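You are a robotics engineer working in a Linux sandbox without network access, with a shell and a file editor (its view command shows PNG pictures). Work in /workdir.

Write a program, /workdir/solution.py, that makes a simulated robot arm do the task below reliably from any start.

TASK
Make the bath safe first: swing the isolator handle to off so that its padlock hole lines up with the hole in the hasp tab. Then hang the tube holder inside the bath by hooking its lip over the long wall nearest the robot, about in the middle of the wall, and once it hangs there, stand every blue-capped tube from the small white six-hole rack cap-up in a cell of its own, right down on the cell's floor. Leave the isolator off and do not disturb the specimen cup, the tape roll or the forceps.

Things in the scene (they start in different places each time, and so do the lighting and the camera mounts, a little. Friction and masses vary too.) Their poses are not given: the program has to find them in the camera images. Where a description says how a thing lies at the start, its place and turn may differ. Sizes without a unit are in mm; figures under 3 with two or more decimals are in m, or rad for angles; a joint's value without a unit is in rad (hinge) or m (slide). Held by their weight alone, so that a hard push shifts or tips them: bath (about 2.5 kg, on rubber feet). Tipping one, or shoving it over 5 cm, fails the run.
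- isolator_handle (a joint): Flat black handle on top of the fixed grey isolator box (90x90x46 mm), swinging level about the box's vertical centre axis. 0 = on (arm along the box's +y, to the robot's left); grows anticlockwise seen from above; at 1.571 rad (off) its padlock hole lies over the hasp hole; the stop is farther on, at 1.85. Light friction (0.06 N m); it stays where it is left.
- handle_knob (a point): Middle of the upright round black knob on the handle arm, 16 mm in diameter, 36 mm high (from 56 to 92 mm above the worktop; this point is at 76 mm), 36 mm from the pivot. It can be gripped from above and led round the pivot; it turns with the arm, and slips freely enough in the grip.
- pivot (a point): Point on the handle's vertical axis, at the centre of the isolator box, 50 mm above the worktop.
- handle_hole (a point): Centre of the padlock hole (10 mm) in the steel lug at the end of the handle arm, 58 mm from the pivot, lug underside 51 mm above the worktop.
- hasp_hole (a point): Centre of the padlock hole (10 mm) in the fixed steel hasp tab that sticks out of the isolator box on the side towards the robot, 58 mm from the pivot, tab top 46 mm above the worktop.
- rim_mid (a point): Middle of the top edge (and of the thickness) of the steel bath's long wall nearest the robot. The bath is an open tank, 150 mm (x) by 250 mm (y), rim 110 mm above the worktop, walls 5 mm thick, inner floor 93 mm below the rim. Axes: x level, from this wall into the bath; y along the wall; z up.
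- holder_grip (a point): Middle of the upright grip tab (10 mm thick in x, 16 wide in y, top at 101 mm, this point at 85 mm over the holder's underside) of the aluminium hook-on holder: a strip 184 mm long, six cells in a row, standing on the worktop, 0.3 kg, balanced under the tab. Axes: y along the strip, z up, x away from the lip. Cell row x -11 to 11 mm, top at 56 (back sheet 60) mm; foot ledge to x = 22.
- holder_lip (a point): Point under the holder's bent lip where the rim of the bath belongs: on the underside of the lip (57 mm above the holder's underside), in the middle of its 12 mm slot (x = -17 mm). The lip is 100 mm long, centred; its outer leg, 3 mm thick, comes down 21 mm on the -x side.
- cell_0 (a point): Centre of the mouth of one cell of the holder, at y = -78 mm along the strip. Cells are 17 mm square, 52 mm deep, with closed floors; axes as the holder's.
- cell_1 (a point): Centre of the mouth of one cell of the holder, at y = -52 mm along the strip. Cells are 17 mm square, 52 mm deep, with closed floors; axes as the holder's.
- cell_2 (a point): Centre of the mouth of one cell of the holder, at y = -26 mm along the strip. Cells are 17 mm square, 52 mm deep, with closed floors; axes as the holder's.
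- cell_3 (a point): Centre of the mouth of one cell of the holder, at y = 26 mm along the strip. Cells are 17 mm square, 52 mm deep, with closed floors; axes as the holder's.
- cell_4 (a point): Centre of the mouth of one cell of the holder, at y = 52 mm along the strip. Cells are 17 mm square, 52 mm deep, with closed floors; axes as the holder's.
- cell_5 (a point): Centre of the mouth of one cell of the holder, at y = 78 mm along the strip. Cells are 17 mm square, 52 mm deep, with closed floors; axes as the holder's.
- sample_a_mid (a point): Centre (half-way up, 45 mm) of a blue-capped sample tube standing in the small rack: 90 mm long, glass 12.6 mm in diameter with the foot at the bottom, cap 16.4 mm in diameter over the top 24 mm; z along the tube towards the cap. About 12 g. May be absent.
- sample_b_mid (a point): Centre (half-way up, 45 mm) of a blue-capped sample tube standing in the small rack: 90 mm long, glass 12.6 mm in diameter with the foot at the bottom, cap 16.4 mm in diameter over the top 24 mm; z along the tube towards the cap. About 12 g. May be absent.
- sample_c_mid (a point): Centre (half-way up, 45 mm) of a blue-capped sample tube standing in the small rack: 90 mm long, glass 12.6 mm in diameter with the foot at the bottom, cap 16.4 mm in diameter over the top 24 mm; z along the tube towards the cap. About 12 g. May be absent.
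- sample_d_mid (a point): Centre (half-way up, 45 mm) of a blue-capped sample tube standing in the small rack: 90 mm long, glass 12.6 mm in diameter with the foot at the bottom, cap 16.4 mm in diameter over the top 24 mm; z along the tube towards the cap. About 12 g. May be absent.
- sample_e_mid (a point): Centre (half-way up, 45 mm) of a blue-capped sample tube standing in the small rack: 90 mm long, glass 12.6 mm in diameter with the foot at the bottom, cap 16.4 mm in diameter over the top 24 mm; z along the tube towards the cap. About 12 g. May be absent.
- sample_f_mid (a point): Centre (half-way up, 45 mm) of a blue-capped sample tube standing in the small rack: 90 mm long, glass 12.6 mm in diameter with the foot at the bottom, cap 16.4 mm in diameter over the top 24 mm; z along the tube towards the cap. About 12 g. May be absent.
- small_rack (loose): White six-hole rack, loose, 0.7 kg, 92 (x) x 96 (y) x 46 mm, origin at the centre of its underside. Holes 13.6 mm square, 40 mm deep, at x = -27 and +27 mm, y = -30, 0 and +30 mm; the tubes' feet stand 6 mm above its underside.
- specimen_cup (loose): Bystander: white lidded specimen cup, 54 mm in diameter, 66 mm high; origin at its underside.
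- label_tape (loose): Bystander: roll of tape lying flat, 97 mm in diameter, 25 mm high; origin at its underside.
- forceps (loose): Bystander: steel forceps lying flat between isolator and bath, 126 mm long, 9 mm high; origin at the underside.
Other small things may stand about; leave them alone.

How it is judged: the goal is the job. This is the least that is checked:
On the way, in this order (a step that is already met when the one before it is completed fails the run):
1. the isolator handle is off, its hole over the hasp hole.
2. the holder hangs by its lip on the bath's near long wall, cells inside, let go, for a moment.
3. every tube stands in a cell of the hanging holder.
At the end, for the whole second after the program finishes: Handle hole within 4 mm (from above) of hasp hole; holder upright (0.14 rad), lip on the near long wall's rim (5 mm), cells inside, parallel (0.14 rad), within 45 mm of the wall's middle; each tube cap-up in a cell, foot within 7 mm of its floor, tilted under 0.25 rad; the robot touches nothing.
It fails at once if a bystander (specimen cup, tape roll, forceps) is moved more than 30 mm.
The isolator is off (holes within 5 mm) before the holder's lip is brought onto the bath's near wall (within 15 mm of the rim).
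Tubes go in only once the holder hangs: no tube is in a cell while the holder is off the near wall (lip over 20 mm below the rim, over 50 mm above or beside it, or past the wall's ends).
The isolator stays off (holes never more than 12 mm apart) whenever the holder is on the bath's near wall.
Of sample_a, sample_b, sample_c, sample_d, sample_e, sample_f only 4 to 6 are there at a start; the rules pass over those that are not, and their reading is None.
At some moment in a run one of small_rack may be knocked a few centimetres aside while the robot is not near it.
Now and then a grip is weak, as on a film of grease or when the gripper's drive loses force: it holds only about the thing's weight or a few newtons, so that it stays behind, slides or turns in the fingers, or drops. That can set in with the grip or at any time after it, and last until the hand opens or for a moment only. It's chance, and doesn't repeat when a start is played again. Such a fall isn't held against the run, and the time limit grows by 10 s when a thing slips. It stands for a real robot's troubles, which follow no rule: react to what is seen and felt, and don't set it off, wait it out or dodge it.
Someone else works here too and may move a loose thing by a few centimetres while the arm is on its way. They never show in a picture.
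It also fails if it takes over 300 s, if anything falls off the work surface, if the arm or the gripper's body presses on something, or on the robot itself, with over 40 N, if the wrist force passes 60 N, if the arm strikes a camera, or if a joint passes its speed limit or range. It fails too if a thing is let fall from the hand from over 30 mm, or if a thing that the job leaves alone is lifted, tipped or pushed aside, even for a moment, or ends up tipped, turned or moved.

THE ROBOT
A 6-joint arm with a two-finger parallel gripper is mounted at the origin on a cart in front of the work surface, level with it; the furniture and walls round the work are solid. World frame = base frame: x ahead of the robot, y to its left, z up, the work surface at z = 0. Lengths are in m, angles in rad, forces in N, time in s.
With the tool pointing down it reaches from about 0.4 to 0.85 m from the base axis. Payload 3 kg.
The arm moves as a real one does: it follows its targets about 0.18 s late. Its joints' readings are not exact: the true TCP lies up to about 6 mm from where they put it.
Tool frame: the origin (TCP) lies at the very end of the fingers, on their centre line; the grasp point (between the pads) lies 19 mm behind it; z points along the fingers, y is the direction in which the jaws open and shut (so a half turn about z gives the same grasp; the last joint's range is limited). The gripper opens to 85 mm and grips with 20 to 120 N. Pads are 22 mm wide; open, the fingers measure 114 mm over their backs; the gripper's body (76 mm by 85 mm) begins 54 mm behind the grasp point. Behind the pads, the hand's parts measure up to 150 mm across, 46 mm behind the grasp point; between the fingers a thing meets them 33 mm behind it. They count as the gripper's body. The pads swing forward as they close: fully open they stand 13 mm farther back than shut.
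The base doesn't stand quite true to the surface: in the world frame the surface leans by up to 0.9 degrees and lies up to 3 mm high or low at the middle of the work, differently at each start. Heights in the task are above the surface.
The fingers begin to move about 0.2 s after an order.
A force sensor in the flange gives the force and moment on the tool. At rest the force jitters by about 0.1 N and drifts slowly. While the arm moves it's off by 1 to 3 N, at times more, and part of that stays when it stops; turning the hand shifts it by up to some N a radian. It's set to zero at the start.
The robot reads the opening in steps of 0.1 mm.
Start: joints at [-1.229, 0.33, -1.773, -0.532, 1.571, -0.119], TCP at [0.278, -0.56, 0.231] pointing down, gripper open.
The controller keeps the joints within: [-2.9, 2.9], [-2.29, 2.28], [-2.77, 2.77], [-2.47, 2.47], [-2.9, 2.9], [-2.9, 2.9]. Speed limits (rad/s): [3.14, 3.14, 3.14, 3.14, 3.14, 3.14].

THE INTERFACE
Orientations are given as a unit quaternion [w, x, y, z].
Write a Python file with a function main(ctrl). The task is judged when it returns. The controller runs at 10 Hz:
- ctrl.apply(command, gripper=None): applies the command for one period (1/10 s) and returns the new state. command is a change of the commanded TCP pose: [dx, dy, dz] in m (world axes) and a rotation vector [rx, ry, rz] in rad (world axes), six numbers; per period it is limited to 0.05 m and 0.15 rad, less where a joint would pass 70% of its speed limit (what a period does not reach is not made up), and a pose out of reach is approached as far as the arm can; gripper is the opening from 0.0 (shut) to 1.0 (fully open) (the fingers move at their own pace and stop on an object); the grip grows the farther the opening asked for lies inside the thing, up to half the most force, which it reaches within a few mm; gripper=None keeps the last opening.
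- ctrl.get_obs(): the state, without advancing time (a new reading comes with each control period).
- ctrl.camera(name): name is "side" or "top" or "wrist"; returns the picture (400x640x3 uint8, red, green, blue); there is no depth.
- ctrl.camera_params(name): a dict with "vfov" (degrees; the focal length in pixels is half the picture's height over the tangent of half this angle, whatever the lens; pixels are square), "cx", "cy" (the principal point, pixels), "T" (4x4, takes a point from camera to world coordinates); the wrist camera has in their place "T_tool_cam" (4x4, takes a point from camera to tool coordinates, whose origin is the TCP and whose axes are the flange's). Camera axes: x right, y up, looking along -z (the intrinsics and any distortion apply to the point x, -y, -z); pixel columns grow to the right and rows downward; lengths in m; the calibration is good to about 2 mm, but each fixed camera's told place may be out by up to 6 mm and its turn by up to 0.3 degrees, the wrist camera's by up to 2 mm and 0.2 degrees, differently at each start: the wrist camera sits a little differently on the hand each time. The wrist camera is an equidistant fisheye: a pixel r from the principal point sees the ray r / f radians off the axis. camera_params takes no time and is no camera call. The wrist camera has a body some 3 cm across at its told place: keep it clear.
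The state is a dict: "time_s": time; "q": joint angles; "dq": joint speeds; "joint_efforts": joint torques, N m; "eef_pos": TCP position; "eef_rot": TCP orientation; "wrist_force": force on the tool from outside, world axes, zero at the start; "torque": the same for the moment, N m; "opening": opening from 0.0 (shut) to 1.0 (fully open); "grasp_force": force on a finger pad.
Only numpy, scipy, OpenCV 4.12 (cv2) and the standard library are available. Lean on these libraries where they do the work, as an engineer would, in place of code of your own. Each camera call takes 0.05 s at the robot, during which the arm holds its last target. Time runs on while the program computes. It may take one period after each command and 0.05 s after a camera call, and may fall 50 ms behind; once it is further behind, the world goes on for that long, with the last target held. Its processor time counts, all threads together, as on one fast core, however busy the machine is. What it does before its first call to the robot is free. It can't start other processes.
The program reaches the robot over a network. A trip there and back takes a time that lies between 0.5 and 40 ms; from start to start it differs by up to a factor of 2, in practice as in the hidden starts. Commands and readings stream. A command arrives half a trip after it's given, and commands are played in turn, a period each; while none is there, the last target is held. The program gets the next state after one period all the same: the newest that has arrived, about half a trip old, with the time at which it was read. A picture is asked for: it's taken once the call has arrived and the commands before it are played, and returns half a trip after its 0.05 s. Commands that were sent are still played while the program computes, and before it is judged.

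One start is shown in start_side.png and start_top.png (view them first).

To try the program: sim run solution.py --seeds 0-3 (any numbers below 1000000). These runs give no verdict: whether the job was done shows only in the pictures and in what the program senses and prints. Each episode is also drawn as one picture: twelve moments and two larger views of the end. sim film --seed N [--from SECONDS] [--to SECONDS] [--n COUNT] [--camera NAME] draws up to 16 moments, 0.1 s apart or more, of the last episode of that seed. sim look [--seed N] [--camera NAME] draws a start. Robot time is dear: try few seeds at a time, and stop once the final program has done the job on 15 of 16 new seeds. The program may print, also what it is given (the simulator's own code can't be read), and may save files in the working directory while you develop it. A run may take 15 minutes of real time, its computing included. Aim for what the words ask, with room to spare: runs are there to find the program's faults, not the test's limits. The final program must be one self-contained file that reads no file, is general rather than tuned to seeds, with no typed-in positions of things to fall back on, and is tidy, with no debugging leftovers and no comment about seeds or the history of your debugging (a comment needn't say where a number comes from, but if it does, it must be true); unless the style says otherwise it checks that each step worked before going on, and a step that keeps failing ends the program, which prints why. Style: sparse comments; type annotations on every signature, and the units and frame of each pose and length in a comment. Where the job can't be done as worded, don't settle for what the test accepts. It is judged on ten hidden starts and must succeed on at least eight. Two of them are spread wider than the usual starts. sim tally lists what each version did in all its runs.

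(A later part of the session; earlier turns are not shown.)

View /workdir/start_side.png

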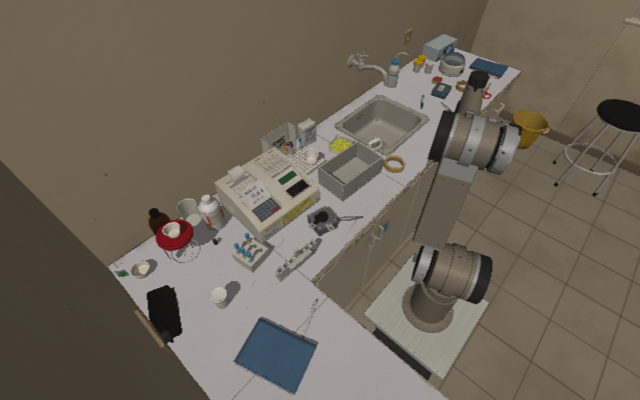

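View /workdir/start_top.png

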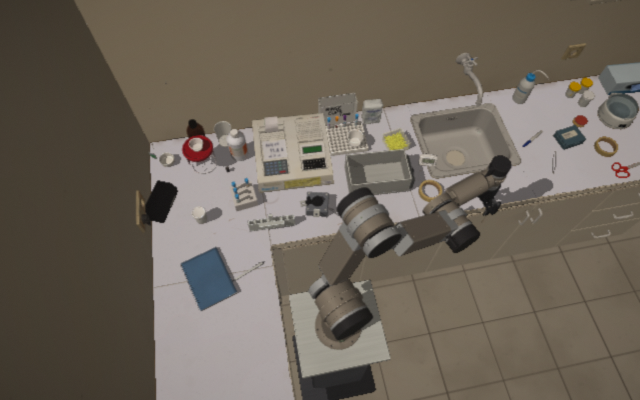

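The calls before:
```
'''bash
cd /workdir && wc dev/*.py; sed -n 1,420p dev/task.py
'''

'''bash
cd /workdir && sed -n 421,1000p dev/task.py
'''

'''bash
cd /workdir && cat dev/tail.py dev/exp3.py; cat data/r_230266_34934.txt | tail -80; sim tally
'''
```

```text
    26     87   1533 dev/dbg.py
    26     63   1871 dev/exp1.py
    18     53    679 dev/exp2.py
    29     82   1233 dev/exp3.py
     9     31    512 dev/f.py
    15     34    747 dev/lib.py
    11     27    451 dev/p0.py
    35     96   1969 dev/p1.py
    24     67   1382 dev/p2.py
  1335   7819  63808 dev/run.py
  1365   7902  65113 dev/run2.py
  1278   7636  60826 dev/sol.py
    12     33    764 dev/t1.py
    16     39    906 dev/t10.py
    16     48    990 dev/t11.py
    22     92   1404 dev/t12.py
    13     48    867 dev/t2.py
    15     31    782 dev/t3.py
    20     56   1369 dev/t4.py
    20     48   1146 dev/t5.py
    15     42    987 dev/t6.py
    23     44   1304 dev/t7.py
    21     46   1261 dev/t8.py
    18     36   1228 dev/t9.py
    57    183   2982 dev/tail.py
   687   3988  33068 dev/task.py
     7     23    422 dev/tr.py
     9     26    498 dev/v.py
   591   3648  27758 dev/vis.py
  5733  32328 277860 total


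# ---------------------------------------------------------------- the arm

PERIOD = 0.1  # s
JAW_SPAN = 0.085  # m
TOP_SPEED = 0.46  # m/s
FINGERS_DOWN = pose(rotvec=(np.pi, 0, 0))


def pointing_down(position: Sequence[float] | Array, yaw: float) -> Array:
    """Pose of the TCP with the camera's side (tool x) facing the yaw."""
    return turned(yaw, position) @ FINGERS_DOWN


def shifted(frame: Array, offset: Sequence[float] | Array) -> Array:
    """The pose moved by an offset in m along the axes of the frame it is given in."""
    return pose(offset) @ frame


def difference(start: Array, end: Array) -> Array:
    """Translation (m) and rotation vector (rad) from one pose to another, world axes."""
    return np.r_[end[:3, 3] - start[:3, 3], Rotation.from_matrix(end[:3, :3] @ start[:3, :3].T).as_rotvec()]


def changed(frame: Array, change: Array) -> Array:
    """The pose after a change of the kind that `difference` gives."""
    return pose(frame[:3, 3] + change[:3], change[3:]) @ shifted(frame, -frame[:3, 3])


def bearing(frame: Array) -> float:
    """Direction in which a pose lies from the robot's base."""
    return float(np.arctan2(frame[1, 3], frame[0, 3]))


def tilt(frame: Array) -> float:
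    return float(np.arccos(np.clip(frame[2, 2], -1, 1)))


def progress(time: float, cruise: float, ramp: float) -> float:
    """Share of a move done at a time, for an even speed between two smooth ramps (all in s)."""

    def run_up(t: float) -> float:
        share = np.clip(t / ramp, 0, 1)
        return ramp * (share ** 3 - share ** 4 / 2) + max(t - ramp, 0)

    return float((run_up(time) - run_up(time - cruise)) / cruise)


class Arm:
    def __init__(self, ctrl: Any) -> None:
        self.ctrl = ctrl
        self.state = ctrl.get_obs()
        self.target = self.tool  # commanded pose of the TCP
        camera = ctrl.camera_params("wrist")
        self.lens = Lens(PICTURE_HEIGHT / 2 / np.tan(np.radians(camera["vfov"]) / 2),
                         np.array([camera["cx"], camera["cy"]]), np.array(camera["T_tool_cam"]))

    @property
    def tool(self) -> Array:
        """Measured pose of the TCP."""
        return pose(self.state["eef_pos"], Rotation.from_quat(self.state["eef_rot"], scalar_first=True).as_rotvec())

    @property
    def gap(self) -> float:
        """Distance between the pads, m."""
        return self.state["opening"] * JAW_SPAN

    @property
    def force(self) -> Array:
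        """Force on the tool, N, world axes."""
        return np.array(self.state["wrist_force"])

    def step(self, goal: Array | None = None, gap: float | None = None) -> None:
        """One period towards a nearby pose, with the pads asked to a gap (m)."""
        change = np.zeros(6) if goal is None else difference(self.target, goal)
        change /= max(1.0, np.linalg.norm(change[:3]) / 0.0495, np.linalg.norm(change[3:]) / 0.148)
        self.state = self.ctrl.apply(change, None if gap is None else gap / JAW_SPAN)
        self.target = changed(self.target, change)

    def settle(self, speed: float = 0.012) -> None:
        """Wait until no joint turns faster than the speed (rad/s)."""
        for tick in range(15):
            self.step()
            if tick >= 1 and np.abs(self.state["dq"]).max() < speed:
                break

    def rebase(self) -> None:
        """Take the pose at rest for the commanded one, which cancels any standing offset between them."""
        self.settle(0.002)
        self.target = self.tool

    def move(self, *goals: Array, speed: float = TOP_SPEED, gap: float | None = None,
             stop: Callable[[], bool] | None = None) -> bool:
        """Pass smoothly through the goals at up to a speed (m/s); False if stopped on the way."""
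        legs, start, clock, last_ramp = [], self.target, 0.0, 0.0
        for goal in goals:
            change = difference(start, goal)
            swing = bearing(goal) - bearing(start)
            if abs(wrap(yaw_of(start) - bearing(start)) + change[5] - swing) > np.pi:
                change[3:] *= 1 - 2 * np.pi / np.linalg.norm(change[3:])  # the last joint can only go the long way
            length, angle = np.linalg.norm(change[:3]), np.linalg.norm(change[3:])
            if length < 1e-5 and angle < 1e-4:
                continue
            cruise = max(length / speed, angle / 1.35, abs(change[5] - swing) / 1.8,
                         np.sqrt(length / 0.9), np.sqrt(angle / 3), PERIOD)
            ramp = min(cruise, 0.55, 0.25 + speed)
            clock -= 0.8 * min(ramp, last_ramp)
            legs.append((change, clock, cruise, ramp))
            start, clock, last_ramp = goal, clock + cruise + ramp, ramp
        origin = self.target
        for now in np.arange(1, np.ceil(clock / PERIOD) + 1) * PERIOD:
            wanted = origin
            for change, begins, cruise, ramp in legs:
                wanted = changed(wanted, change * progress(now - begins, cruise, ramp))
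            self.step(wanted, gap)
            if stop and stop():
                return False
        return True

    def travel(self, goal: Array, height: float, gap: float | None = None, speed: float = TOP_SPEED,
               stop: Callable[[], bool] | None = None) -> bool:
        """Go to the goal by way of a height of the TCP (m)."""
        up, over = (shifted(end, UP * max(0.0, height - end[2, 3])) for end in (self.target, goal))
        upright = [pointing_down(end[:3, 3], yaw_of(end)) for end in (up, over) if tilt(end @ FINGERS_DOWN) > 0.3]
        return self.move(up, *upright, over, goal, gap=gap, speed=speed, stop=stop)

    def feel(self, goal: Array, speed: float, limit: float) -> bool:
        """Move to the goal unless the force changes by the limit (N); if it does, ease off and return False."""
        rest, way = self.force, unit(goal[:3, 3] - self.target[:3, 3])

        def touched() -> bool:
            return bool(np.linalg.norm(self.force - rest) > limit)

        free = self.move(goal, speed=speed, stop=touched)
        for _ in range(2):
            if free:
                self.step()
                free = not touched()
        if not free:
            ahead = (self.target[:3, 3] - self.tool[:3, 3]) @ way
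            self.step(shifted(self.target, -way * (max(ahead, 0) + MM)))
        return free

    def jaws(self, gap: float) -> None:
        """Ask for a gap (m) and wait until the fingers stand still."""
        for tick in range(20):
            before = self.gap
            self.step(gap=gap)
            if tick >= 3 and abs(self.gap - before) < MM:
                break

    def look(self) -> View:
        self.settle()
        if np.linalg.norm(self.target[:3, 3] - self.tool[:3, 3]) > 1.3 * MM:
            self.rebase()
        image = self.ctrl.camera("wrist")
        self.state = self.ctrl.get_obs()
        return View(image, self.tool, self.state["opening"], self.lens)


# ---------------------------------------------------------------- the job

WORK_XS, WORK_YS = (0.28, 0.78), (-0.55, 0.6)  # m, world frame: the stretch of worktop within reach
HALF_TURN = np.arange(-np.pi / 2, np.pi / 2, 0.05)
SURE = 0.55  # support from which a fit is believed

CLEAR_EMPTY, CLEAR_HOLDER, CLEAR_TUBE = 0.2, 0.215, 0.245  # m, heights of the TCP for crossing the worktop
PASSING_GAP = 0.032  # m between the pads, to pass over a knob, tab or cap

KNOB_RADIUS = 0.036  # m from the pivot
HANDLE_OFF = np.pi / 2
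KNOB_PLAY = 0.01  # by which the handle trails the fingers

ALONG_STRIP = pointing_down((0, 0, 0), -np.pi / 2)  # the hand with its jaws along x and its camera towards -y
TAB_GRIP = shifted(ALONG_STRIP, UP * 0.068)  # TCP in the holder's frame
LIP = np.array([-0.017, 0, 0.057])  # m, holder frame
RIM = np.array([-0.0725, 0, 0.11])  # m, bath frame: middle of the near long wall's top
HOOKED_LEAN = 0.128  # let go on the rim, the holder tips about its lower edge until its lip catches
BATH_FLOOR = 0.017  # m above the worktop
CELL_TOP, CELL_DEPTH = 0.056, 0.052  # m

CAP_HEIGHT = 0.08  # m from a tube's foot to the origin of its frame
CAP_GRIP = shifted(ALONG_STRIP, UP * -0.013)  # TCP in the tube's frame
SLANT = np.pi / 4  # of the hand against a tube that it picks up lying
SQUEEZE_GAP = 0.0135  # m, asked for on a cap
RACK_CAPS = np.c_[RACK_HOLES * MM, np.full(len(RACK_HOLES), 0.006 + CAP_HEIGHT)]  # m, rack frame


class Failure(Exception):
    """A step did not work."""


class Stuck(Exception):
    """A step did not work, and trying again could do harm."""


def persist(step: Callable[[], Any], tries: int = 4) -> Any:
    """Repeat a step until it works; the last failure is passed on."""
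    for left in reversed(range(tries)):
        try:
            return step()
        except Failure as failure:
            if not left:
                raise
            print(f"Trying again: {failure}")


def believed(fit: Fit, name: str, support: float = SURE) -> Array:
    if fit.support < support:
        raise Failure(f"the {name} cannot be made out")
    return fit.frame


def handle_pose(isolator: Array, angle: float) -> Array:
    return isolator @ turned(np.pi / 2 + angle) @ pose((KNOB_RADIUS, 0, 0))


def facing_aside(frame: Array, grip: Array) -> Array:
    """Of a pose and its half turn, the one whose grip (TCP in its frame) puts the camera more to the right."""
    return min(frame, frame @ turned(np.pi), key=lambda f: abs(wrap(yaw_of(f @ grip) - bearing(f) + 1.1)))


def cap_stands(view: View, cap: Array, play: float) -> bool:
    """Whether the picture shows a cap within some play (m, sideways) of a pose."""
    fit = track([view], CAP, cap, (play, play, 0, 0, 0, 0), (0.002, 0.002, 0.001, 0.02, 0.02, 1e-4))
    return fit.support > 0.5 and sample(view.blue, view.project(fit.frame[:3, 3])[None, None])[0, 0] > 0.5


class Job:
    """The steps of the task, and the latest poses of the things."""

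    def __init__(self, ctrl: Any) -> None:
        self.arm = Arm(ctrl)
        self.bath = self.isolator = self.holder = self.rack = np.eye(4)
        self.clearing = np.eye(4)  # where the holder stood, and the worktop is free once it is gone
        self.waiting: list[int] = []  # holes of the rack with a tube in them
        self.filled: set[int] = set()  # cells with a tube in them, by their y in mm

    def run(self) -> None:
        persist(self.survey, 2)
        persist(self.calibrate, 2)
        persist(self.switch_off)
        persist(self.hang_holder, 6)
        self.load_holder()

    # ---- finding things

    def sweep(self, x: float = 0.52) -> list[View]:
        """Pictures of the whole stretch of worktop, from a line x m ahead of the base."""
        views = []
        for y in (-0.37, -0.11, 0.15, 0.41):
            self.arm.travel(pointing_down((x, y, 0.3), -np.pi / 2), CLEAR_EMPTY, JAW_SPAN)
            views.append(self.arm.look())
        return views

    def survey(self) -> None:
        plan = Plan(self.sweep(), WORK_XS, WORK_YS)
        self.bath = believed(plan.find(BATH, 0.11, HALF_TURN), "bath")
        self.isolator = believed(plan.find(ISOLATOR, 0.046, np.arange(-0.8, 0.81, 0.08)), "isolator")
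        self.rack = believed(plan.find(RACK, 0.046, HALF_TURN), "rack")
        self.holder = believed(plan.find(HOLDER, 0.058, HALF_TURN), "holder")

    def calibrate(self) -> None:
        """Find how the camera sits on the hand, from pictures of the bath at three turns of the wrist."""
        views = []
        for yaw in (np.pi / 2 - 0.3, -0.15, -np.pi / 2):
            self.arm.move(pointing_down(transform(self.bath, (-0.03, 0, 0.23)), yaw))
            if not views:
                self.arm.rebase()
            views.append(self.arm.look())
        guess = Plan.around(views, self.bath, 0.22).find(BATH, 0.11, yaw_of(self.bath) + np.arange(-0.2, 0.21, 0.04))
        fit = fit_shape(views, BATH, guess.frame, reaches=(6, 4, 3, 2, 1.5, 1.5), calibrate=True)
        self.bath, self.arm.lens.mount = believed(fit, "bath", 0.8), fit.mount
        self.isolator = self.levelled(self.isolator)

    def levelled(self, frame: Array) -> Array:
        """The pose set upright on the worktop, whose lean the bath shows."""
        return shifted(self.bath @ turned(yaw_of(frame) - yaw_of(self.bath)), frame[:3, 3] - self.bath[:3, 3])

    # ---- the isolator

    def read_handle(self, yaw: float, height: float) -> float:
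        """The handle's angle, seen with the wrist at a yaw, going there by way of a height (m)."""
        over = pointing_down(transform(self.isolator, UP * 0.13), yaw) @ pose((-0.04, -0.02, 0))
        self.arm.travel(over, height, PASSING_GAP)
        views = [self.arm.look()]
        self.isolator = believed(track(views, ISOLATOR, self.isolator, (0.007, 0.007, 0.006, 0, 0, 0.05),
                                       (0.01, 0.01, 0.004, 0.003, 0.003, 0.1)), "isolator")
        guess = best_guess(views, HANDLE, [handle_pose(self.isolator, a) for a in np.arange(-0.2, 1.95, 0.04)])
        fit = fit_shape(views, HANDLE, guess, (0.0005, 0.003, 0.0005, 0.001, 0.001, 0.05))
        x, y, _ = transform(inverse(self.isolator) @ believed(fit, "handle", 0.4), (0.01, 0, 0))
        return float(np.arctan2(-x, y))

    def switch_off(self) -> None:
        arm = self.arm

        def at_knob(angle: float, height: float) -> Array:
            return handle_pose(self.isolator, angle) @ pointing_down(UP * height, np.pi)

        start = self.read_handle(yaw_of(self.isolator) - 1.0, CLEAR_EMPTY)
        arm.move(at_knob(start, 0.102))
        arm.settle(0.05)
        if not arm.feel(at_knob(start, 0.072), 0.04, 8):
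            raise Failure("the fingers landed on the knob")
        arm.jaws(0.0159)
        rest, cruise, ramp = arm.force, max(abs(HANDLE_OFF - start), 0.4), 0.4
        for now in np.arange(PERIOD, cruise + ramp + PERIOD, PERIOD):
            arm.step(at_knob(start + (HANDLE_OFF + KNOB_PLAY - start) * progress(now, cruise, ramp), 0.072))
            if np.linalg.norm(arm.force - rest) > 35:
                break
        arm.settle(0.02)
        arm.jaws(PASSING_GAP)
        error = self.read_handle(yaw_of(self.isolator) - 0.6, 0.13) - HANDLE_OFF
        if abs(error) > 0.03:
            raise Failure(f"the handle stands {error:.2f} rad from off")

    # ---- the holder

    @property
    def hook(self) -> Array:
        """Pose of the upright holder with the middle of its lip on the middle of the rim."""
        return self.bath @ pose(RIM - LIP)

    def hangs(self) -> bool:
        local = inverse(self.bath) @ self.holder
        x, y, z = transform(local, LIP) - RIM
        return bool(abs(x) < 0.006 and abs(y) < 0.03 and abs(z) < 0.004 and tilt(local) < 0.16
                    and abs(yaw_of(local)) < 0.08)

    def over_bath(self, frame: Array) -> bool:
        x, y, _ = transform(inverse(self.bath), frame[:3, 3])
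        return bool(abs(x) < 0.09 and abs(y) < 0.14)

    def find_holder(self) -> None:
        """Look at the standing holder from above, and search for it if it is not where it was."""
        self.arm.travel(self.holder @ shifted(TAB_GRIP, (0, 0.04, 0.11)), CLEAR_EMPTY, PASSING_GAP)
        fit = Plan.around([self.arm.look()], self.holder, 0.17).find(HOLDER, 0.058, HALF_TURN)
        if fit.support < 0.65:
            views = self.sweep()
            fits = [Plan(views, WORK_XS, WORK_YS, self.bath[2, 3] + level).find(HOLDER, 0.058, HALF_TURN)
                    for level in (0, BATH_FLOOR, RIM[2] - LIP[2])]
            self.holder = believed(max(fits, key=lambda f: f.support), "holder")
            raise Failure("the holder was not where it had been")
        self.holder = fit.frame
        if not self.over_bath(self.holder):
            self.clearing = self.levelled(self.holder)

    def holder_in_hand(self, view: View, held: Array) -> Array:
        """Pose of the holder in the tool frame, given the last such pose; it may have slid or turned."""
        fit = track([view], HOLDER, view.tool @ held, (0.001, 0.002, 0.002, 0, 0, 0),
                    (0.001, 0.002, 0.002, 0.006, 0.003, 0.005))
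        if fit.support < 0.7:
            tab = pose(UP * 0.085)
            guesses = [view.tool @ held @ tab @ pose(-UP * slide, (roll, 0, 0)) @ inverse(tab)
                       for slide in np.arange(0, 0.031, 0.004) for roll in np.arange(-0.4, 0.41, 0.05)]
            guess = best_guess([view], HOLDER, guesses, 2.5)
            other = track([view], HOLDER, guess, (0.001, 0.004, 0.004, 0.04, 0, 0),
                          (0.001, 0.005, 0.005, 0.05, 0.003, 0.005))
            fit = max(fit, other, key=lambda f: f.support)
        return inverse(view.tool) @ believed(fit, "holder in the hand", 0.45)

    def holder_lost(self) -> bool:
        return self.arm.gap < 0.005

    def lift_holder(self) -> Array:
        """Grip the tab and lift the holder to carrying height; returns its pose in the tool frame."""
        arm = self.arm

        def weak() -> bool:
            return arm.state["grasp_force"] < 20

        arm.travel(self.holder @ shifted(TAB_GRIP, UP * 0.045), 0, PASSING_GAP)
        self.holder = believed(track([arm.look()], HOLDER, self.holder, (0.003, 0.003, 0, 0, 0, 0.02),
                                     (0.01, 0.01, 0.001, 0.005, 0.005, 0.05)), "holder")
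        grip = self.holder @ TAB_GRIP
        if not arm.feel(grip, 0.04, 8):
            raise Failure("the fingers landed on the holder")
        arm.jaws(0)
        try:
            if not 0.007 < arm.gap < 0.012:
                raise Failure("the fingers missed the holder's tab")
            arm.move(shifted(grip, UP * 0.015))
            held = self.holder_in_hand(arm.look(), inverse(TAB_GRIP))
            slip = difference(np.eye(4), TAB_GRIP @ held)
            if (abs(slip[2]) > 0.003 or abs(slip[3]) > 0.04 or weak()
                    or not arm.move(shifted(grip, UP * (CLEAR_HOLDER - grip[2, 3])), speed=0.25, stop=weak)):
                raise Failure("the holder slips in the fingers")
        except Failure:
            self.set_down(grip)
            raise
        return held

    def set_down(self, grip: Array) -> None:
        """Lower the holder to where it was gripped (pose of the TCP), if it is still in the hand, and let go."""
        arm = self.arm
        if arm.target[2, 3] - grip[2, 3] > 0.04 and not self.holder_lost():
            arm.move(shifted(grip, UP * 0.04), stop=self.holder_lost)
            arm.settle(0.1)
        if not self.holder_lost():
            arm.feel(grip, 0.022, 6)
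        arm.jaws(PASSING_GAP)

    def hook_on(self, held: Array) -> None:
        """Carry the holder, held at a pose in the tool frame, to the bath and lower its lip onto the rim."""
        arm, lost = self.arm, self.holder_lost

        def at(inward: float, above: float) -> Array:
            return self.hook @ pose((inward, 0, above)) @ inverse(held)

        def lower() -> None:
            nonlocal held
            if not arm.travel(at(0.003, 0.08), CLEAR_HOLDER, speed=0.35, stop=lost):
                return
            view = arm.look()
            if lost():
                return
            held = self.holder_in_hand(view, held)
            fit = track([view], BATH, self.bath, blockers=[(view.tool @ held, HOLDER.boxes)])
            self.bath = believed(fit, "bath", 0.75)
```

```text
            arm.move(at(0.003, 0.068))
            if not (arm.feel(at(0, 0.027), 0.05, 6) and arm.feel(at(0.001, 0.004), 0.035, 6)) and not lost():
                raise Failure("the holder does not slip over the wall")
            arm.feel(at(0.002, -0.003), 0.008, 2)

        try:
            persist(lower, 3)
        except Failure as failure:
            raise Stuck(failure) from None
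        arm.jaws(0.038)
        x, y, _ = arm.tool[:3, 3]
        self.holder = self.levelled(turned(yaw_of(arm.tool @ held), (x, y, self.clearing[2, 3])))
        if not self.over_bath(self.holder):
            raise Failure("the holder fell from the hand")

    def fit_hanging(self, views: Sequence[View], places: Sequence[float], blockers: Blockers = ()) -> Fit:
        """Fit the holder where it can hang, at one of the places along the wall (m from its middle)."""
        fits = []
        for lean in (HOOKED_LEAN, 0.09, 0.05):
            guesses = [self.hook @ pose((-0.0035, y, -0.015 * lean), (0, lean, 0)) for y in places]
            fits.append(track(views, HOLDER, best_guess(views, HOLDER, guesses, 2.5), (0.0025, 0.004, 0.002, 0, 0, 0),
                              (0.002, 0.003, 0.001, 0.003, 0.004, 0.004), [(self.bath, BATH.boxes), *blockers]))
            if fits[-1].support > 0.75:
                break
        return max(fits, key=lambda fit: fit.support)

    def hang_holder(self) -> None:
        self.find_holder()
        self.hook_on(self.lift_holder())
        views = []
        for y in (0.0, 0.1):
            self.arm.travel(self.hook @ pointing_down((0.015, y, 0.135), -np.pi / 2), 0.18)
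            views.append(self.arm.look())
        fit = self.fit_hanging(views, np.arange(-0.012, 0.013, 0.003))
        if fit.support < 0.65:
            fit = self.fit_hanging(views, np.arange(-0.033, 0.034, 0.003))
        self.holder = believed(fit, "holder on the rim", 0.65)
        if not self.hangs():
            raise Failure("the holder does not hang as it should")

    # ---- the tubes

    def find_rack(self) -> None:
        """Look at the rack from above, wherever it has been pushed, and note which holes are taken."""
        over = shifted(facing_aside(self.rack, CAP_GRIP) @ CAP_GRIP, UP * 0.21) @ pose((-0.04, 0, 0))
        self.arm.travel(over, CLEAR_EMPTY, PASSING_GAP)
        view = self.arm.look()
        fit = Plan.around([view], self.rack, 0.13).find(RACK, 0.046, HALF_TURN)
        self.rack = facing_aside(believed(fit, "rack"), CAP_GRIP)
        if not view.sees(transform(self.rack, RACK_CAPS)).all():
            raise Failure("part of the rack is out of sight")
        self.waiting = [i for i, cap in enumerate(RACK_CAPS) if cap_stands(view, self.rack @ pose(cap), 0.002)]

    def count_tubes(self) -> int:
        self.find_rack()
        if len(self.waiting) < 4:
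            raise Failure("fewer than four tubes are seen in the rack")
        return len(self.waiting)

    def tube_lost(self) -> bool:
        return self.arm.gap < SQUEEZE_GAP + 0.4 * MM

    def take_tube(self) -> None:
        """Draw the next tube out of the rack."""
        arm, cap = self.arm, pose(RACK_CAPS[self.waiting.pop(0)])
        near = np.linalg.norm(arm.target[:2, 3] - self.rack[:2, 3]) < 0.12
        arm.travel(self.rack @ cap @ shifted(CAP_GRIP, UP * 0.037), 0.15 if near else CLEAR_EMPTY, PASSING_GAP)
        views = [arm.look()]
        rack = track(views, RACK, self.rack, (0.004, 0.004, 0, 0, 0, 0.04), (0.01, 0.01, 0.001, 0.003, 0.003, 0.1))
        tube = fit_shape(views, CAP, rack.frame @ cap, (0.002, 0.002, 0.0005, 1e-4, 1e-4, 1e-4), (4, 3, 2, 1.5))
        if rack.support < SURE or tube.support < 0.7:
            raise Failure("the rack or its tube is not where it was")
        self.rack = rack.frame
        grip = tube.frame @ CAP_GRIP
        if not arm.feel(grip, 0.04, 6):
            raise Failure("the fingers landed on a tube")
        arm.jaws(SQUEEZE_GAP)
        arm.move(shifted(grip, self.rack[:3, 2] * 0.045), speed=0.1)

    def tube_in_hand(self, view: View, held: Array) -> Array:
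        """Pose of the tube in the tool frame, given the last such pose; it may have slid or turned."""
        last = view.tool @ held
        cap = best_guess([view], CAP, [last @ pose(UP * d) for d in np.arange(-0.024, 0.012, 0.001)], 0.5)
        cap = fit_shape([view], CAP, cap, (0.001, 0.0002, 0.003, 1e-4, 1e-4, 1e-4))
        if cap.support < 0.4:
            return held
        turns = [cap.frame @ pose(rotvec=(angle, 0, 0)) for angle in np.arange(-0.7, 0.7, 0.0125)]
        tube = fit_shape([view], TUBE, best_guess([view], FOOT, turns, 0.5),
                         (0.001, 0.0003, 0.002, 0.03, 0.015, 1e-4), (2, 1.5, 1.5))
        foot = fit_shape([view], FOOT, tube.frame, np.full(6, 1e-5), (1.5,))
        return inverse(view.tool) @ (tube if foot.support > 0.3 else cap).frame

    def mouth(self, cell: int) -> Array:
        return self.holder @ pose((0, cell * MM, CELL_TOP))

    def standing(self, cell: int) -> Array:
        """Pose of a tube on a cell's floor."""
        return self.mouth(cell) @ pose(UP * (CAP_HEIGHT - CELL_DEPTH))

    def follow_holder(self, view: View, blockers: Blockers = ()) -> bool:
        """Bring the hanging holder's pose up to date; False if the picture does not show it well enough."""
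        along = (inverse(self.hook) @ self.holder)[1, 3]
        tubes = [(self.standing(cell), TUBE_BOX) for cell in self.filled]
        fit = self.fit_hanging([view], [along], [*tubes, *blockers])
        if fit.support > 0.6:
            self.holder = fit.frame
        return fit.support > 0.6

    def put_tube(self, cell: int, held: Array) -> None:
        """Carry the tube, held at a pose in the tool frame, to a cell and stand it on the floor."""
        arm = self.arm

        def at(height: float, aside: float = 0.0) -> Array:
            """Pose of the TCP with the tube's foot above the cell's mouth, and aside along the strip (m)."""
            return self.mouth(cell) @ pose((0, aside, CAP_HEIGHT + height)) @ inverse(held)

        arm.travel(at(0.055), CLEAR_TUBE, stop=self.tube_lost)
        for attempt, aside in enumerate((0, 0, 0.0025, -0.0025, 0.005, -0.005)):
            view = None if self.tube_lost() else arm.look()
            if self.tube_lost():
                raise Failure("the tube slipped from the hand")
            held = self.tube_in_hand(view, held)
            self.follow_holder(view, [(view.tool @ held, TUBE_BOX)])
            arm.move(at(0.02 if attempt else 0.055), at(0.009, aside))
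            if arm.feel(at(-0.005, aside), 0.022, 4):
                arm.feel(at(0.002 - CELL_DEPTH, aside / 2), 0.055, 6)
                if self.tube_lost():
                    raise Failure("the tube slipped from the hand")
                if (inverse(self.standing(cell)) @ arm.tool @ held)[2, 3] < 0.02:
                    arm.jaws(0.028)
                    self.filled.add(cell)
                    return
            arm.move(at(0.02))
        raise Stuck("the tube does not go into its cell")

    def see_cells(self) -> None:
        """Note which cells have a tube standing in them."""
        self.arm.travel(self.hook @ pointing_down((0.02, 0.06, 0.17), -np.pi / 2), CLEAR_EMPTY, PASSING_GAP)
        view = self.arm.look()
        if not (self.follow_holder(view) and self.hangs()):
            raise Failure("the holder is not seen hanging")
        self.filled = {cell for cell in CELL_YS if cap_stands(view, self.standing(cell), 0.005)}

    # ---- tubes that fell

    def in_cell(self, eye: Array, ray: Array) -> bool:
        """Whether a line of sight from a place (m, world frame) passes through the cap of a loaded tube."""
        return any(np.linalg.norm(np.cross(self.standing(cell)[:3, 3] - eye, ray)) < 0.012 for cell in self.filled)

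    def see_stray(self, spot: Array) -> tuple[list[View], Array]:
        """Two pictures of a loose tube near a spot (m, world frame), and the tube's pose."""
        views = []
        for along in (0.085, 0):
            self.arm.travel(pointing_down((spot[0], spot[1] + along, 0.19), -np.pi / 2), 0.19, JAW_SPAN)
            views.append(self.arm.look())
        caps = [cap for cap in caps_seen_twice(*views) if np.linalg.norm(cap[:2] - spot[:2]) < 0.12
                and all(np.linalg.norm(cap - self.standing(cell)[:3, 3]) > 0.012 for cell in self.filled)]
        fits = [fit_loose_tube(views, cap) for cap in caps]
        if not fits:
            raise Failure("the fallen tube is not there")
        return views, believed(max(fits, key=lambda fit: fit.support), "fallen tube", 0.4)

    def find_stray(self) -> tuple[list[View], Array]:
        tried: list[Array] = []
        for x in (0.52, 0.64):
            for view in self.sweep(x):
                eye = view.camera[:3, 3]
                for ray, size in view.blue_spots():
                    reach = (eye[2] - 0.015) / max(-ray[2], 0.1)
                    spot = eye + reach * ray
                    if (100 < size * (reach / MM) ** 2 < 900 and 0.33 < np.hypot(*spot[:2]) < 0.87
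                            and not self.in_cell(eye, ray) and all(np.linalg.norm(spot - old) > 0.04 for old in tried)):
                        tried.append(spot)
                        with suppress(Failure):
                            return self.see_stray(spot)
        raise Stuck("a fallen tube cannot be found")

    def grip_stray(self, views: list[View], tube: Array, slant: float) -> Array:
        """Grip a loose tube's cap, the hand leaning by the slant towards that end; returns its pose in the tool frame."""
        arm = self.arm

        def grip_on(frame: Array) -> Array:
            """The camera's side of the hand faces the foot, if the last joint allows."""
            cap, axis = frame[:3, 3], frame[:3, 2]
            if axis[2] > 0.98:
                return pointing_down(cap - UP * 0.013, yaw_of(self.rack) - np.pi / 2)
            yaw = np.arctan2(-axis[1], -axis[0])
            if abs(wrap(yaw - bearing(frame))) > 2.7:
                yaw += np.pi
            place = cap - 0.005 * axis if slant else cap - UP * (0.005 + 0.008 * axis[2])
            return pointing_down(place, yaw) @ pose(rotvec=(0, slant, 0))

        near = shifted(grip_on(tube), UP * 0.04)
        above = near if slant else shifted(near, UP * max(0.0, 0.17 - near[2, 3]))
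        arm.travel(above, CLEAR_EMPTY, 0.026)
        arm.settle(0.03)
        room = arm.feel(near, 0.032, 6)
        if room:
            fit = fit_shape([*views, arm.look()], TUBE, tube, (0.002, 0.002, 0.002, 0.03, 0.03, 1e-4), (4, 3, 2, 1.5))
            tube = believed(fit, "fallen tube", 0.4)
            room = arm.feel(shifted(grip_on(tube), UP * 0.006), 0.025, 5)
        if not room:
            arm.move(shifted(arm.target, UP * 0.1))
            raise Stuck("a fallen tube lies where the hand does not fit")
        arm.feel(shifted(grip_on(tube), -UP * (0.002 if slant else 0)), 0.008, 3)
        arm.settle(0.03)
        arm.jaws(SQUEEZE_GAP)
        if arm.gap > 0.018 or self.tube_lost():
            arm.jaws(0.026)
            raise Failure("the fingers missed the fallen tube")
        cap, axis = transform(inverse(arm.tool), tube[:3, 3]), arm.tool[:3, :3].T @ tube[:3, 2]
        arm.move(shifted(arm.target, (tube[:3, 2] if tube[2, 2] > 0.7 else UP) * 0.045), speed=0.1)
        return pose(cap * (1, 0, 1), (0, np.arctan2(-axis[0], -axis[2]), 0)) @ inverse(ALONG_STRIP)

    def fetch_stray(self) -> Array:
        """Pick up a fallen tube so that it can be stood up; returns its pose in the tool frame."""
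        arm = self.arm
        held = self.grip_stray(*self.find_stray(), 0)
        if -held[2, 2] > np.cos(SLANT + 0.1):
            return held
        # A lying tube is taken to the clearing, where there is room to grip it at a slant.
        lengthwise = self.clearing[:3, 1] * np.sign(self.clearing[1, 1])
        lying = tube_pose(transform(self.clearing, UP * 0.008), -lengthwise)
        goal = min((lying @ turned(turn) @ inverse(held) for turn in (0, np.pi)), key=lambda tool: tool[2, 2])
        if not arm.travel(shifted(goal, UP * 0.012), CLEAR_TUBE, speed=0.35, stop=self.tube_lost):
            raise Failure("the tube slipped from the hand")
        arm.settle(0.03)
        arm.feel(shifted(goal, -UP * 0.004), 0.012, 2.5)
        arm.jaws(0.028)
        return self.grip_stray(*self.see_stray(lying[:3, 3]), SLANT)

    # ---- loading

    def load_holder(self) -> None:
        count = persist(self.count_tubes)
        # Filling towards the camera keeps the next cell in sight, and leaves the last one open to a slanted hand.
        cells = sorted([78, -78, 26, -26, 52, -52][:count], reverse=True)
        failures = 0
        while len(self.filled) < count:
            cell = next(y for y in cells if y not in self.filled)
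            try:
                if self.waiting:
                    self.take_tube()
                    self.put_tube(cell, inverse(CAP_GRIP))
                else:
                    self.put_tube(cell, self.fetch_stray())
            except Failure as failure:
                failures += 1
                if failures > 8:
                    raise
                print(f"Trying again: {failure}")
                if self.over_bath(self.arm.tool):
                    persist(self.see_cells, 2)
                else:
                    persist(self.find_rack)
                    self.waiting = list(np.roll(self.waiting, failures))
            else:
                if len(self.filled) == count:
                    persist(self.see_cells, 2)


def main(ctrl: Any) -> None:
    try:
        Job(ctrl).run()
        print("Done: the isolator is off, the holder hangs and every tube stands in a cell.")
    except (Failure, Stuck) as failure:
        print(f"Stopped: {failure}.")
```

```text


_main = main
def main(ctrl):
    import pickle, time, traceback
    np.set_printoptions(suppress=True, linewidth=200, precision=3)
    G=globals()
    class Rec:
        def __init__(s): s.out=[]; s.log=[]; s.fits=[]
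        def apply(s,c,g=None):
            o=ctrl.apply(c,g); s.log.append(dict(o,cmd=np.array(c),g=g)); return o
        def get_obs(s): return ctrl.get_obs()
        def camera_params(s,n): return ctrl.camera_params(n)
        def camera(s,n):
            im=ctrl.camera(n); s.out.append(dict(cam=n,im=im,obs=ctrl.get_obs(),name='')); return im
    r=Rec(); t=time.time(); par={n:ctrl.camera_params(n) for n in ('side','top','wrist')}
    now=lambda: r.log[-1]['time_s'] if r.log else 0
    names={id(G[n]):n for n in ('HOLDER','BATH','ISOLATOR','HANDLE','RACK','CAP','TUBE','FOOT')}
    sh=lambda T: '[%.1f %.1f %.1f | %.3f %.3f %.3f]'%(*T[:3,3]*1000,*Rotation.from_matrix(T[:3,:3]).as_euler('xyz'))
    lines=[];_print=print
    def note(*a): lines.append('%.1f '%now()+' '.join(map(str,a)))
    def loud(*a): note(*a); _print('%.1f'%now(),*a)
    G['print']=loud
    _fit=G['fit_shape']
    def fit(views,shape,guess,*a,**k):
        f=_fit(views,shape,guess,*a,**k); n=names.get(id(shape),'?')
        idx=[i for v in views for i,o in enumerate(r.out) if o['im'] is v.image]
        r.fits.append(dict(n=n,idx=idx,frame=f.frame,guess=guess,mount=f.mount,support=f.support))
        note('#%d'%(len(r.fits)-1),n,idx,sh(f.frame),'%.2f'%f.support,('in tool '+sh(CAP_GRIP@inverse(views[0].tool)@f.frame)) if n=='TUBE' else '')
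        return f
    G['fit_shape']=fit
    _feel=Arm.feel
    def feel(s,goal,speed,limit):
        f0=s.force;i=len(r.log);ok=_feel(s,goal,speed,limit)
        note('feel',ok,'peak %.1f/%g'%(max(np.linalg.norm(l['wrist_force']-f0) for l in r.log[i:]),limit),'left',(goal[:3,3]-s.tool[:3,3])*1000); return ok
    Arm.feel=feel
    _hangs=Job.hangs
    def hangs(s):
        l=inverse(s.bath)@s.holder; loud('hang lip',(transform(l,LIP)-RIM)*1000,'tilt %.3f'%tilt(l)); return _hangs(s)
    Job.hangs=hangs
    _rh=Job.read_handle
    def rh(s,*a):
        x=_rh(s,*a); loud('handle %.3f'%x); return x
    Job.read_handle=rh
    if 'dev_hook' in G: G['dev_hook'](r)
    try: _main(r)
    except Exception: _print(traceback.format_exc()[-700:])
    finally:
        fn='data/r_%06d_%d'%(int(abs(par['top']['T'][0,3])*1e7)%1000000,time.time()%100000)
        g=None;t0=0;weak=[]
        for l in r.log:
            if l['g'] is not None and l['g']!=g: g=l['g'];t0=l['time_s']
            if g is not None and g*85<15 and l['time_s']>t0+.35 and l['grasp_force']<25: weak.append('%.1f(+%.1f):%.1fN/%.1f'%(l['time_s'],l['time_s']-t0,l['grasp_force'],l['opening']*85))
        note('weak',weak)
        _print(fn,'real %.0f s'%(time.time()-t),len(r.out),'pictures; weak',weak[:8],len(weak))
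        open(fn+'.txt','w').write('\n'.join(lines)+'\n')
        pickle.dump(dict(par=par,out=r.out[:60],log=r.log,fits=r.fits),open(fn+'.pkl','wb'))

def dev_hook(r):
    import os
    for k,(what,T) in enumerate(DROPS):
        try: os.close(os.open('data/lock_%s_%d'%(TAG,k),os.O_CREAT|os.O_EXCL)); break
        except FileExistsError: pass
    print('test',what,T)
    if what=='lay':
        _put=Job.put_tube;st=dict(done=False)
        def put(self,cell,held):
            if st['done']: return _put(self,cell,held)
            st['done']=True
            spot=transform(self.clearing,(0.0,0.03,0.062))
            self.arm.travel(pointing_down(spot,T)@pose(rotvec=(0,0.7,0)),0.2);self.arm.settle();self.arm.jaws(0.03)
            raise Failure('laid down')
        Job.put_tube=put;return
    if what=='holder': Job.load_holder=lambda self: None
    want=0 if what=='holder' else 13.5
    st=dict(t=None,g=None,done=False);ap=r.apply
    def apply(c,g=None):
        now=r.log[-1]['time_s'] if r.log else 0
        if g is not None:
            if abs(g*85-want)<.01 and st['t'] is None: st['t']=now
            st['g']=g
        if st['t'] and not st['done'] and now>st['t']+T:
            if now<st['t']+T+.35: g=0.15 if what=='holder' else 0.23
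            else: g=st['g'];st['done']=True;print('dropped at',r.log[-1]['eef_pos'])
        return ap(c,g)
    r.apply=apply
33.6 #14 HOLDER [11] [405.4 261.9 16.6 | -0.012 -0.009 -0.233] 0.92 
37.5 #15 HOLDER [12] [517.5 -284.0 137.9 | -0.009 0.008 0.151] 0.92 
37.5 #16 BATH [12] [568.5 -276.7 5.6 | -0.005 -0.000 0.154] 0.96 
39.2 feel True peak 1.7/6 left [-0.107  0.051 -0.387]
40.5 feel True peak 1.1/6 left [ 0.232  0.577 -0.337]
41.5 feel False peak 8.8/2 left [ 0.238  1.43  -1.892]
44.5 #17 HOLDER [13, 14] [511.3 -286.1 54.7 | -0.007 0.127 0.148] 0.87 
44.5 hang lip [ 4.962 -0.704 -2.124] tilt 0.128
47.4 #18 RACK [15] [565.0 328.0 2.0 | -0.003 0.000 -1.012] 0.63 
47.4 #19 CAP [15] [604.3 321.7 87.5 | 0.008 0.001 2.129] 0.71 
47.4 #20 CAP [15] [577.5 306.6 88.0 | 0.003 -0.000 2.129] 0.06 
47.4 #21 CAP [15] [553.7 289.8 88.0 | 0.003 -0.000 2.129] 0.86 
47.4 #22 CAP [15] [575.7 366.7 87.8 | 0.006 -0.006 2.129] 0.84 
47.4 #23 CAP [15] [552.6 352.1 88.0 | 0.003 -0.000 2.129] 0.00 
47.4 #24 CAP [15] [525.1 335.1 88.0 | 0.003 0.000 2.129] 0.94 
49.4 #25 RACK [16] [564.0 327.2 0.4 | 0.002 0.002 2.130] 0.81 
49.4 #26 CAP [16] [603.5 320.9 86.4 | 0.002 0.002 2.130] 0.90 
51.0 feel True peak 0.8/6 left [-0.103  0.338 -0.221]
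53.1 dropped at [0.601 0.318 0.231]
53.4 Trying again: the tube slipped from the hand
54.7 #27 RACK [17] [532.8 296.0 -0.1 | -0.003 -0.000 -1.039] 0.83 
54.7 #28 CAP [17] [569.4 288.9 85.8 | 0.003 0.001 2.102] 0.06 
54.7 #29 CAP [17] [549.4 272.1 85.9 | 0.003 0.000 2.102] 0.03 
54.7 #30 CAP [17] [520.2 257.7 85.9 | 0.002 0.002 2.102] 0.97 
54.7 #31 CAP [17] [544.9 334.8 85.7 | 0.005 -0.001 2.102] 0.97 
54.7 #32 CAP [17] [520.2 319.9 85.9 | 0.003 0.000 2.102] 0.00 
54.7 #33 CAP [17] [492.6 304.2 85.9 | 0.001 -0.001 2.102] 1.00 
56.1 #34 RACK [18] [532.5 296.0 -0.1 | 0.001 0.000 2.101] 0.75 
56.1 #35 CAP [18] [492.5 304.6 86.0 | 0.001 0.000 2.101] 0.98 
57.7 feel True peak 0.9/6 left [ 0.148 -0.049 -0.104]
62.1 #36 CAP [19] [524.3 -204.0 244.4 | -0.007 0.127 0.148] 0.93 
62.1 #37 TUBE [19] [524.3 -204.0 244.3 | -0.010 0.130 0.148] 0.83 in tool [0.6 0.0 0.5 | -0.003 0.004 -0.000]
62.1 #38 FOOT [19] [524.3 -204.0 244.3 | -0.010 0.130 0.148] 0.50 
62.1 #39 HOLDER [19] [511.1 -286.4 54.3 | -0.006 0.138 0.150] 0.90 
64.1 feel True peak 2.0/4 left [0.129 0.076 0.   ]
65.5 feel True peak 1.8/6 left [ 0.025 -0.075 -0.178]
69.2 #40 RACK [20] [530.1 295.4 0.0 | 0.001 0.003 2.120] 0.90 
69.2 #41 CAP [20] [518.1 257.4 86.1 | 0.001 0.003 2.120] 0.95 
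70.8 feel True peak 1.3/6 left [ 0.184 -0.233 -0.099]
75.2 #42 CAP [21] [533.7 -255.5 244.0 | -0.006 0.137 0.150] 1.00 
75.2 #43 TUBE [21] [533.7 -255.5 243.9 | -0.003 0.142 0.150] 0.90 in tool [0.6 0.0 0.3 | 0.003 0.005 0.000]
75.2 #44 FOOT [21] [533.7 -255.5 243.9 | -0.003 0.142 0.150] 0.50 
75.2 #45 HOLDER [21] [510.7 -286.2 54.0 | -0.006 0.135 0.150] 0.86 
77.2 feel True peak 1.5/4 left [0.124 0.04  0.005]
78.6 feel True peak 1.4/6 left [ 0.01  -0.083 -0.184]
82.4 #46 RACK [22] [528.8 294.7 -0.0 | 0.002 0.003 2.092] 0.93 
82.4 #47 CAP [22] [541.2 333.7 85.8 | 0.002 0.003 2.092] 0.95 
84.0 feel True peak 0.9/6 left [ 0.452 -0.534 -0.101]
88.4 #48 CAP [23] [540.6 -306.9 244.2 | -0.006 0.134 0.150] 1.00 
88.4 #49 TUBE [23] [540.7 -307.0 244.9 | 0.108 0.124 0.149] 0.69 in tool [0.6 -0.1 1.2 | 0.114 -0.010 -0.001]
88.4 #50 FOOT [23] [540.7 -307.0 244.9 | 0.108 0.124 0.149] 0.45 
88.4 #51 HOLDER [23] [510.3 -286.4 54.4 | -0.005 0.131 0.151] 0.83 
90.1 feel False peak 16.4/4 left [-1.29   0.711 -5.691]
90.9 #52 CAP [24] [533.9 -308.4 208.4 | -0.005 0.132 0.152] 0.65 
90.9 #53 TUBE [24] [533.9 -308.4 208.4 | -0.007 0.128 0.152] 0.69 in tool [0.6 -0.1 1.1 | 0.112 -0.014 -0.002]
90.9 #54 FOOT [24] [533.9 -308.4 208.4 | -0.007 0.128 0.152] 0.45 
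90.9 #55 HOLDER [24] [510.2 -286.4 56.5 | -0.006 0.132 0.153] 0.90 
92.4 feel False peak 14.3/4 left [-1.632 -0.778 -3.368]
93.4 #56 CAP [25] [533.9 -308.7 210.9 | -0.005 0.132 0.153] 0.65 
93.4 #57 TUBE [25] [533.9 -308.7 210.9 | -0.006 0.130 0.153] 0.71 in tool [0.6 -0.1 1.0 | 0.112 -0.016 -0.002]
93.4 #58 FOOT [25] [533.9 -308.7 210.9 | -0.006 0.130 0.153] 0.50 
93.4 #59 HOLDER [25] [510.3 -286.2 56.4 | -0.005 0.131 0.153] 0.93 
95.0 feel False peak 13.5/4 left [-1.926 -0.853 -2.942]
96.1 #60 CAP [26] [535.0 -306.8 211.4 | -0.007 0.132 0.155] 0.69 
96.1 #61 TUBE [26] [535.0 -306.8 211.4 | -0.007 0.130 0.155] 0.76 in tool [0.6 -0.1 1.0 | 0.111 -0.017 -0.002]
96.1 #62 FOOT [26] [535.0 -306.8 211.4 | -0.007 0.130 0.155] 0.50 
96.1 #63 HOLDER [26] [510.4 -286.2 56.0 | -0.005 0.132 0.154] 0.84 
97.6 feel False peak 16.3/4 left [-1.096  1.144 -4.14 ]
98.8 #64 CAP [27] [534.2 -308.5 210.8 | -0.005 0.131 0.153] 0.65 
98.8 #65 TUBE [27] [534.2 -308.5 210.9 | -0.005 0.130 0.153] 0.68 in tool [0.6 -0.1 1.1 | 0.111 -0.018 -0.002]
98.8 #66 FOOT [27] [534.2 -308.5 210.9 | -0.005 0.130 0.153] 0.45 
98.8 #67 HOLDER [27] [510.3 -285.8 56.1 | -0.005 0.131 0.153] 0.85 
100.4 feel False peak 13.3/4 left [-1.593 -0.518 -2.581]
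101.3 #68 CAP [28] [534.6 -307.1 210.6 | -0.004 0.131 0.153] 0.65 
101.3 #69 TUBE [28] [534.6 -307.1 210.6 | -0.004 0.131 0.153] 0.71 in tool [0.6 -0.1 1.1 | 0.111 -0.018 -0.002]
101.3 #70 FOOT [28] [534.6 -307.1 210.6 | -0.004 0.131 0.153] 0.45 
101.3 #71 HOLDER [28] [510.3 -286.8 58.5 | -0.005 0.132 0.154] 0.89 
102.9 feel False peak 9.6/4 left [-0.829  0.274 -2.12 ]
103.3 Stopped: the tube does not go into its cell.
103.3 weak []
version 1, dev/p0.py: 1 runs, on seeds 0; peak wrist force 0 N, highest fall 0 mm, largest shift of a thing to be left alone 0 mm
version 2, dev/p1.py: 1 runs, on seeds 0; peak wrist force 2 N, highest fall 0 mm, largest shift of a thing to be left alone 44 mm
version 3, dev/p2.py: 8 runs, on seeds 1-8; peak wrist force 1 N, highest fall 0 mm, largest shift of a thing to be left alone 0 mm
version 4, dev/run.py: 2 runs, on seeds 0-1; peak wrist force 61 N, highest fall 0 mm, largest shift of a thing to be left alone 44 mm
version 5, dev/run.py: 4 runs, on seeds 0-3; peak wrist force 61 N, highest fall 106 mm, largest shift of a thing to be left alone 47 mm
version 6, dev/run.py: 4 runs, on seeds 2-5; peak wrist force 27 N, highest fall 0 mm, largest shift of a thing to be left alone 51 mm
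version 7, dev/run2.py: 2 runs, on seeds 2,4; peak wrist force 46 N, highest fall 0 mm, largest shift of a thing to be left alone 39 mm
version 8, dev/run2.py: 4 runs, on seeds 5-8; peak wrist force 84 N, highest fall 150 mm, largest shift of a thing to be left alone 53 mm
version 9, dev/run2.py: 4 runs, on seeds 9-12; peak wrist force 20 N, highest fall 105 mm, largest shift of a thing to be left alone 62 mm
The program as it stands hasn't run.
```

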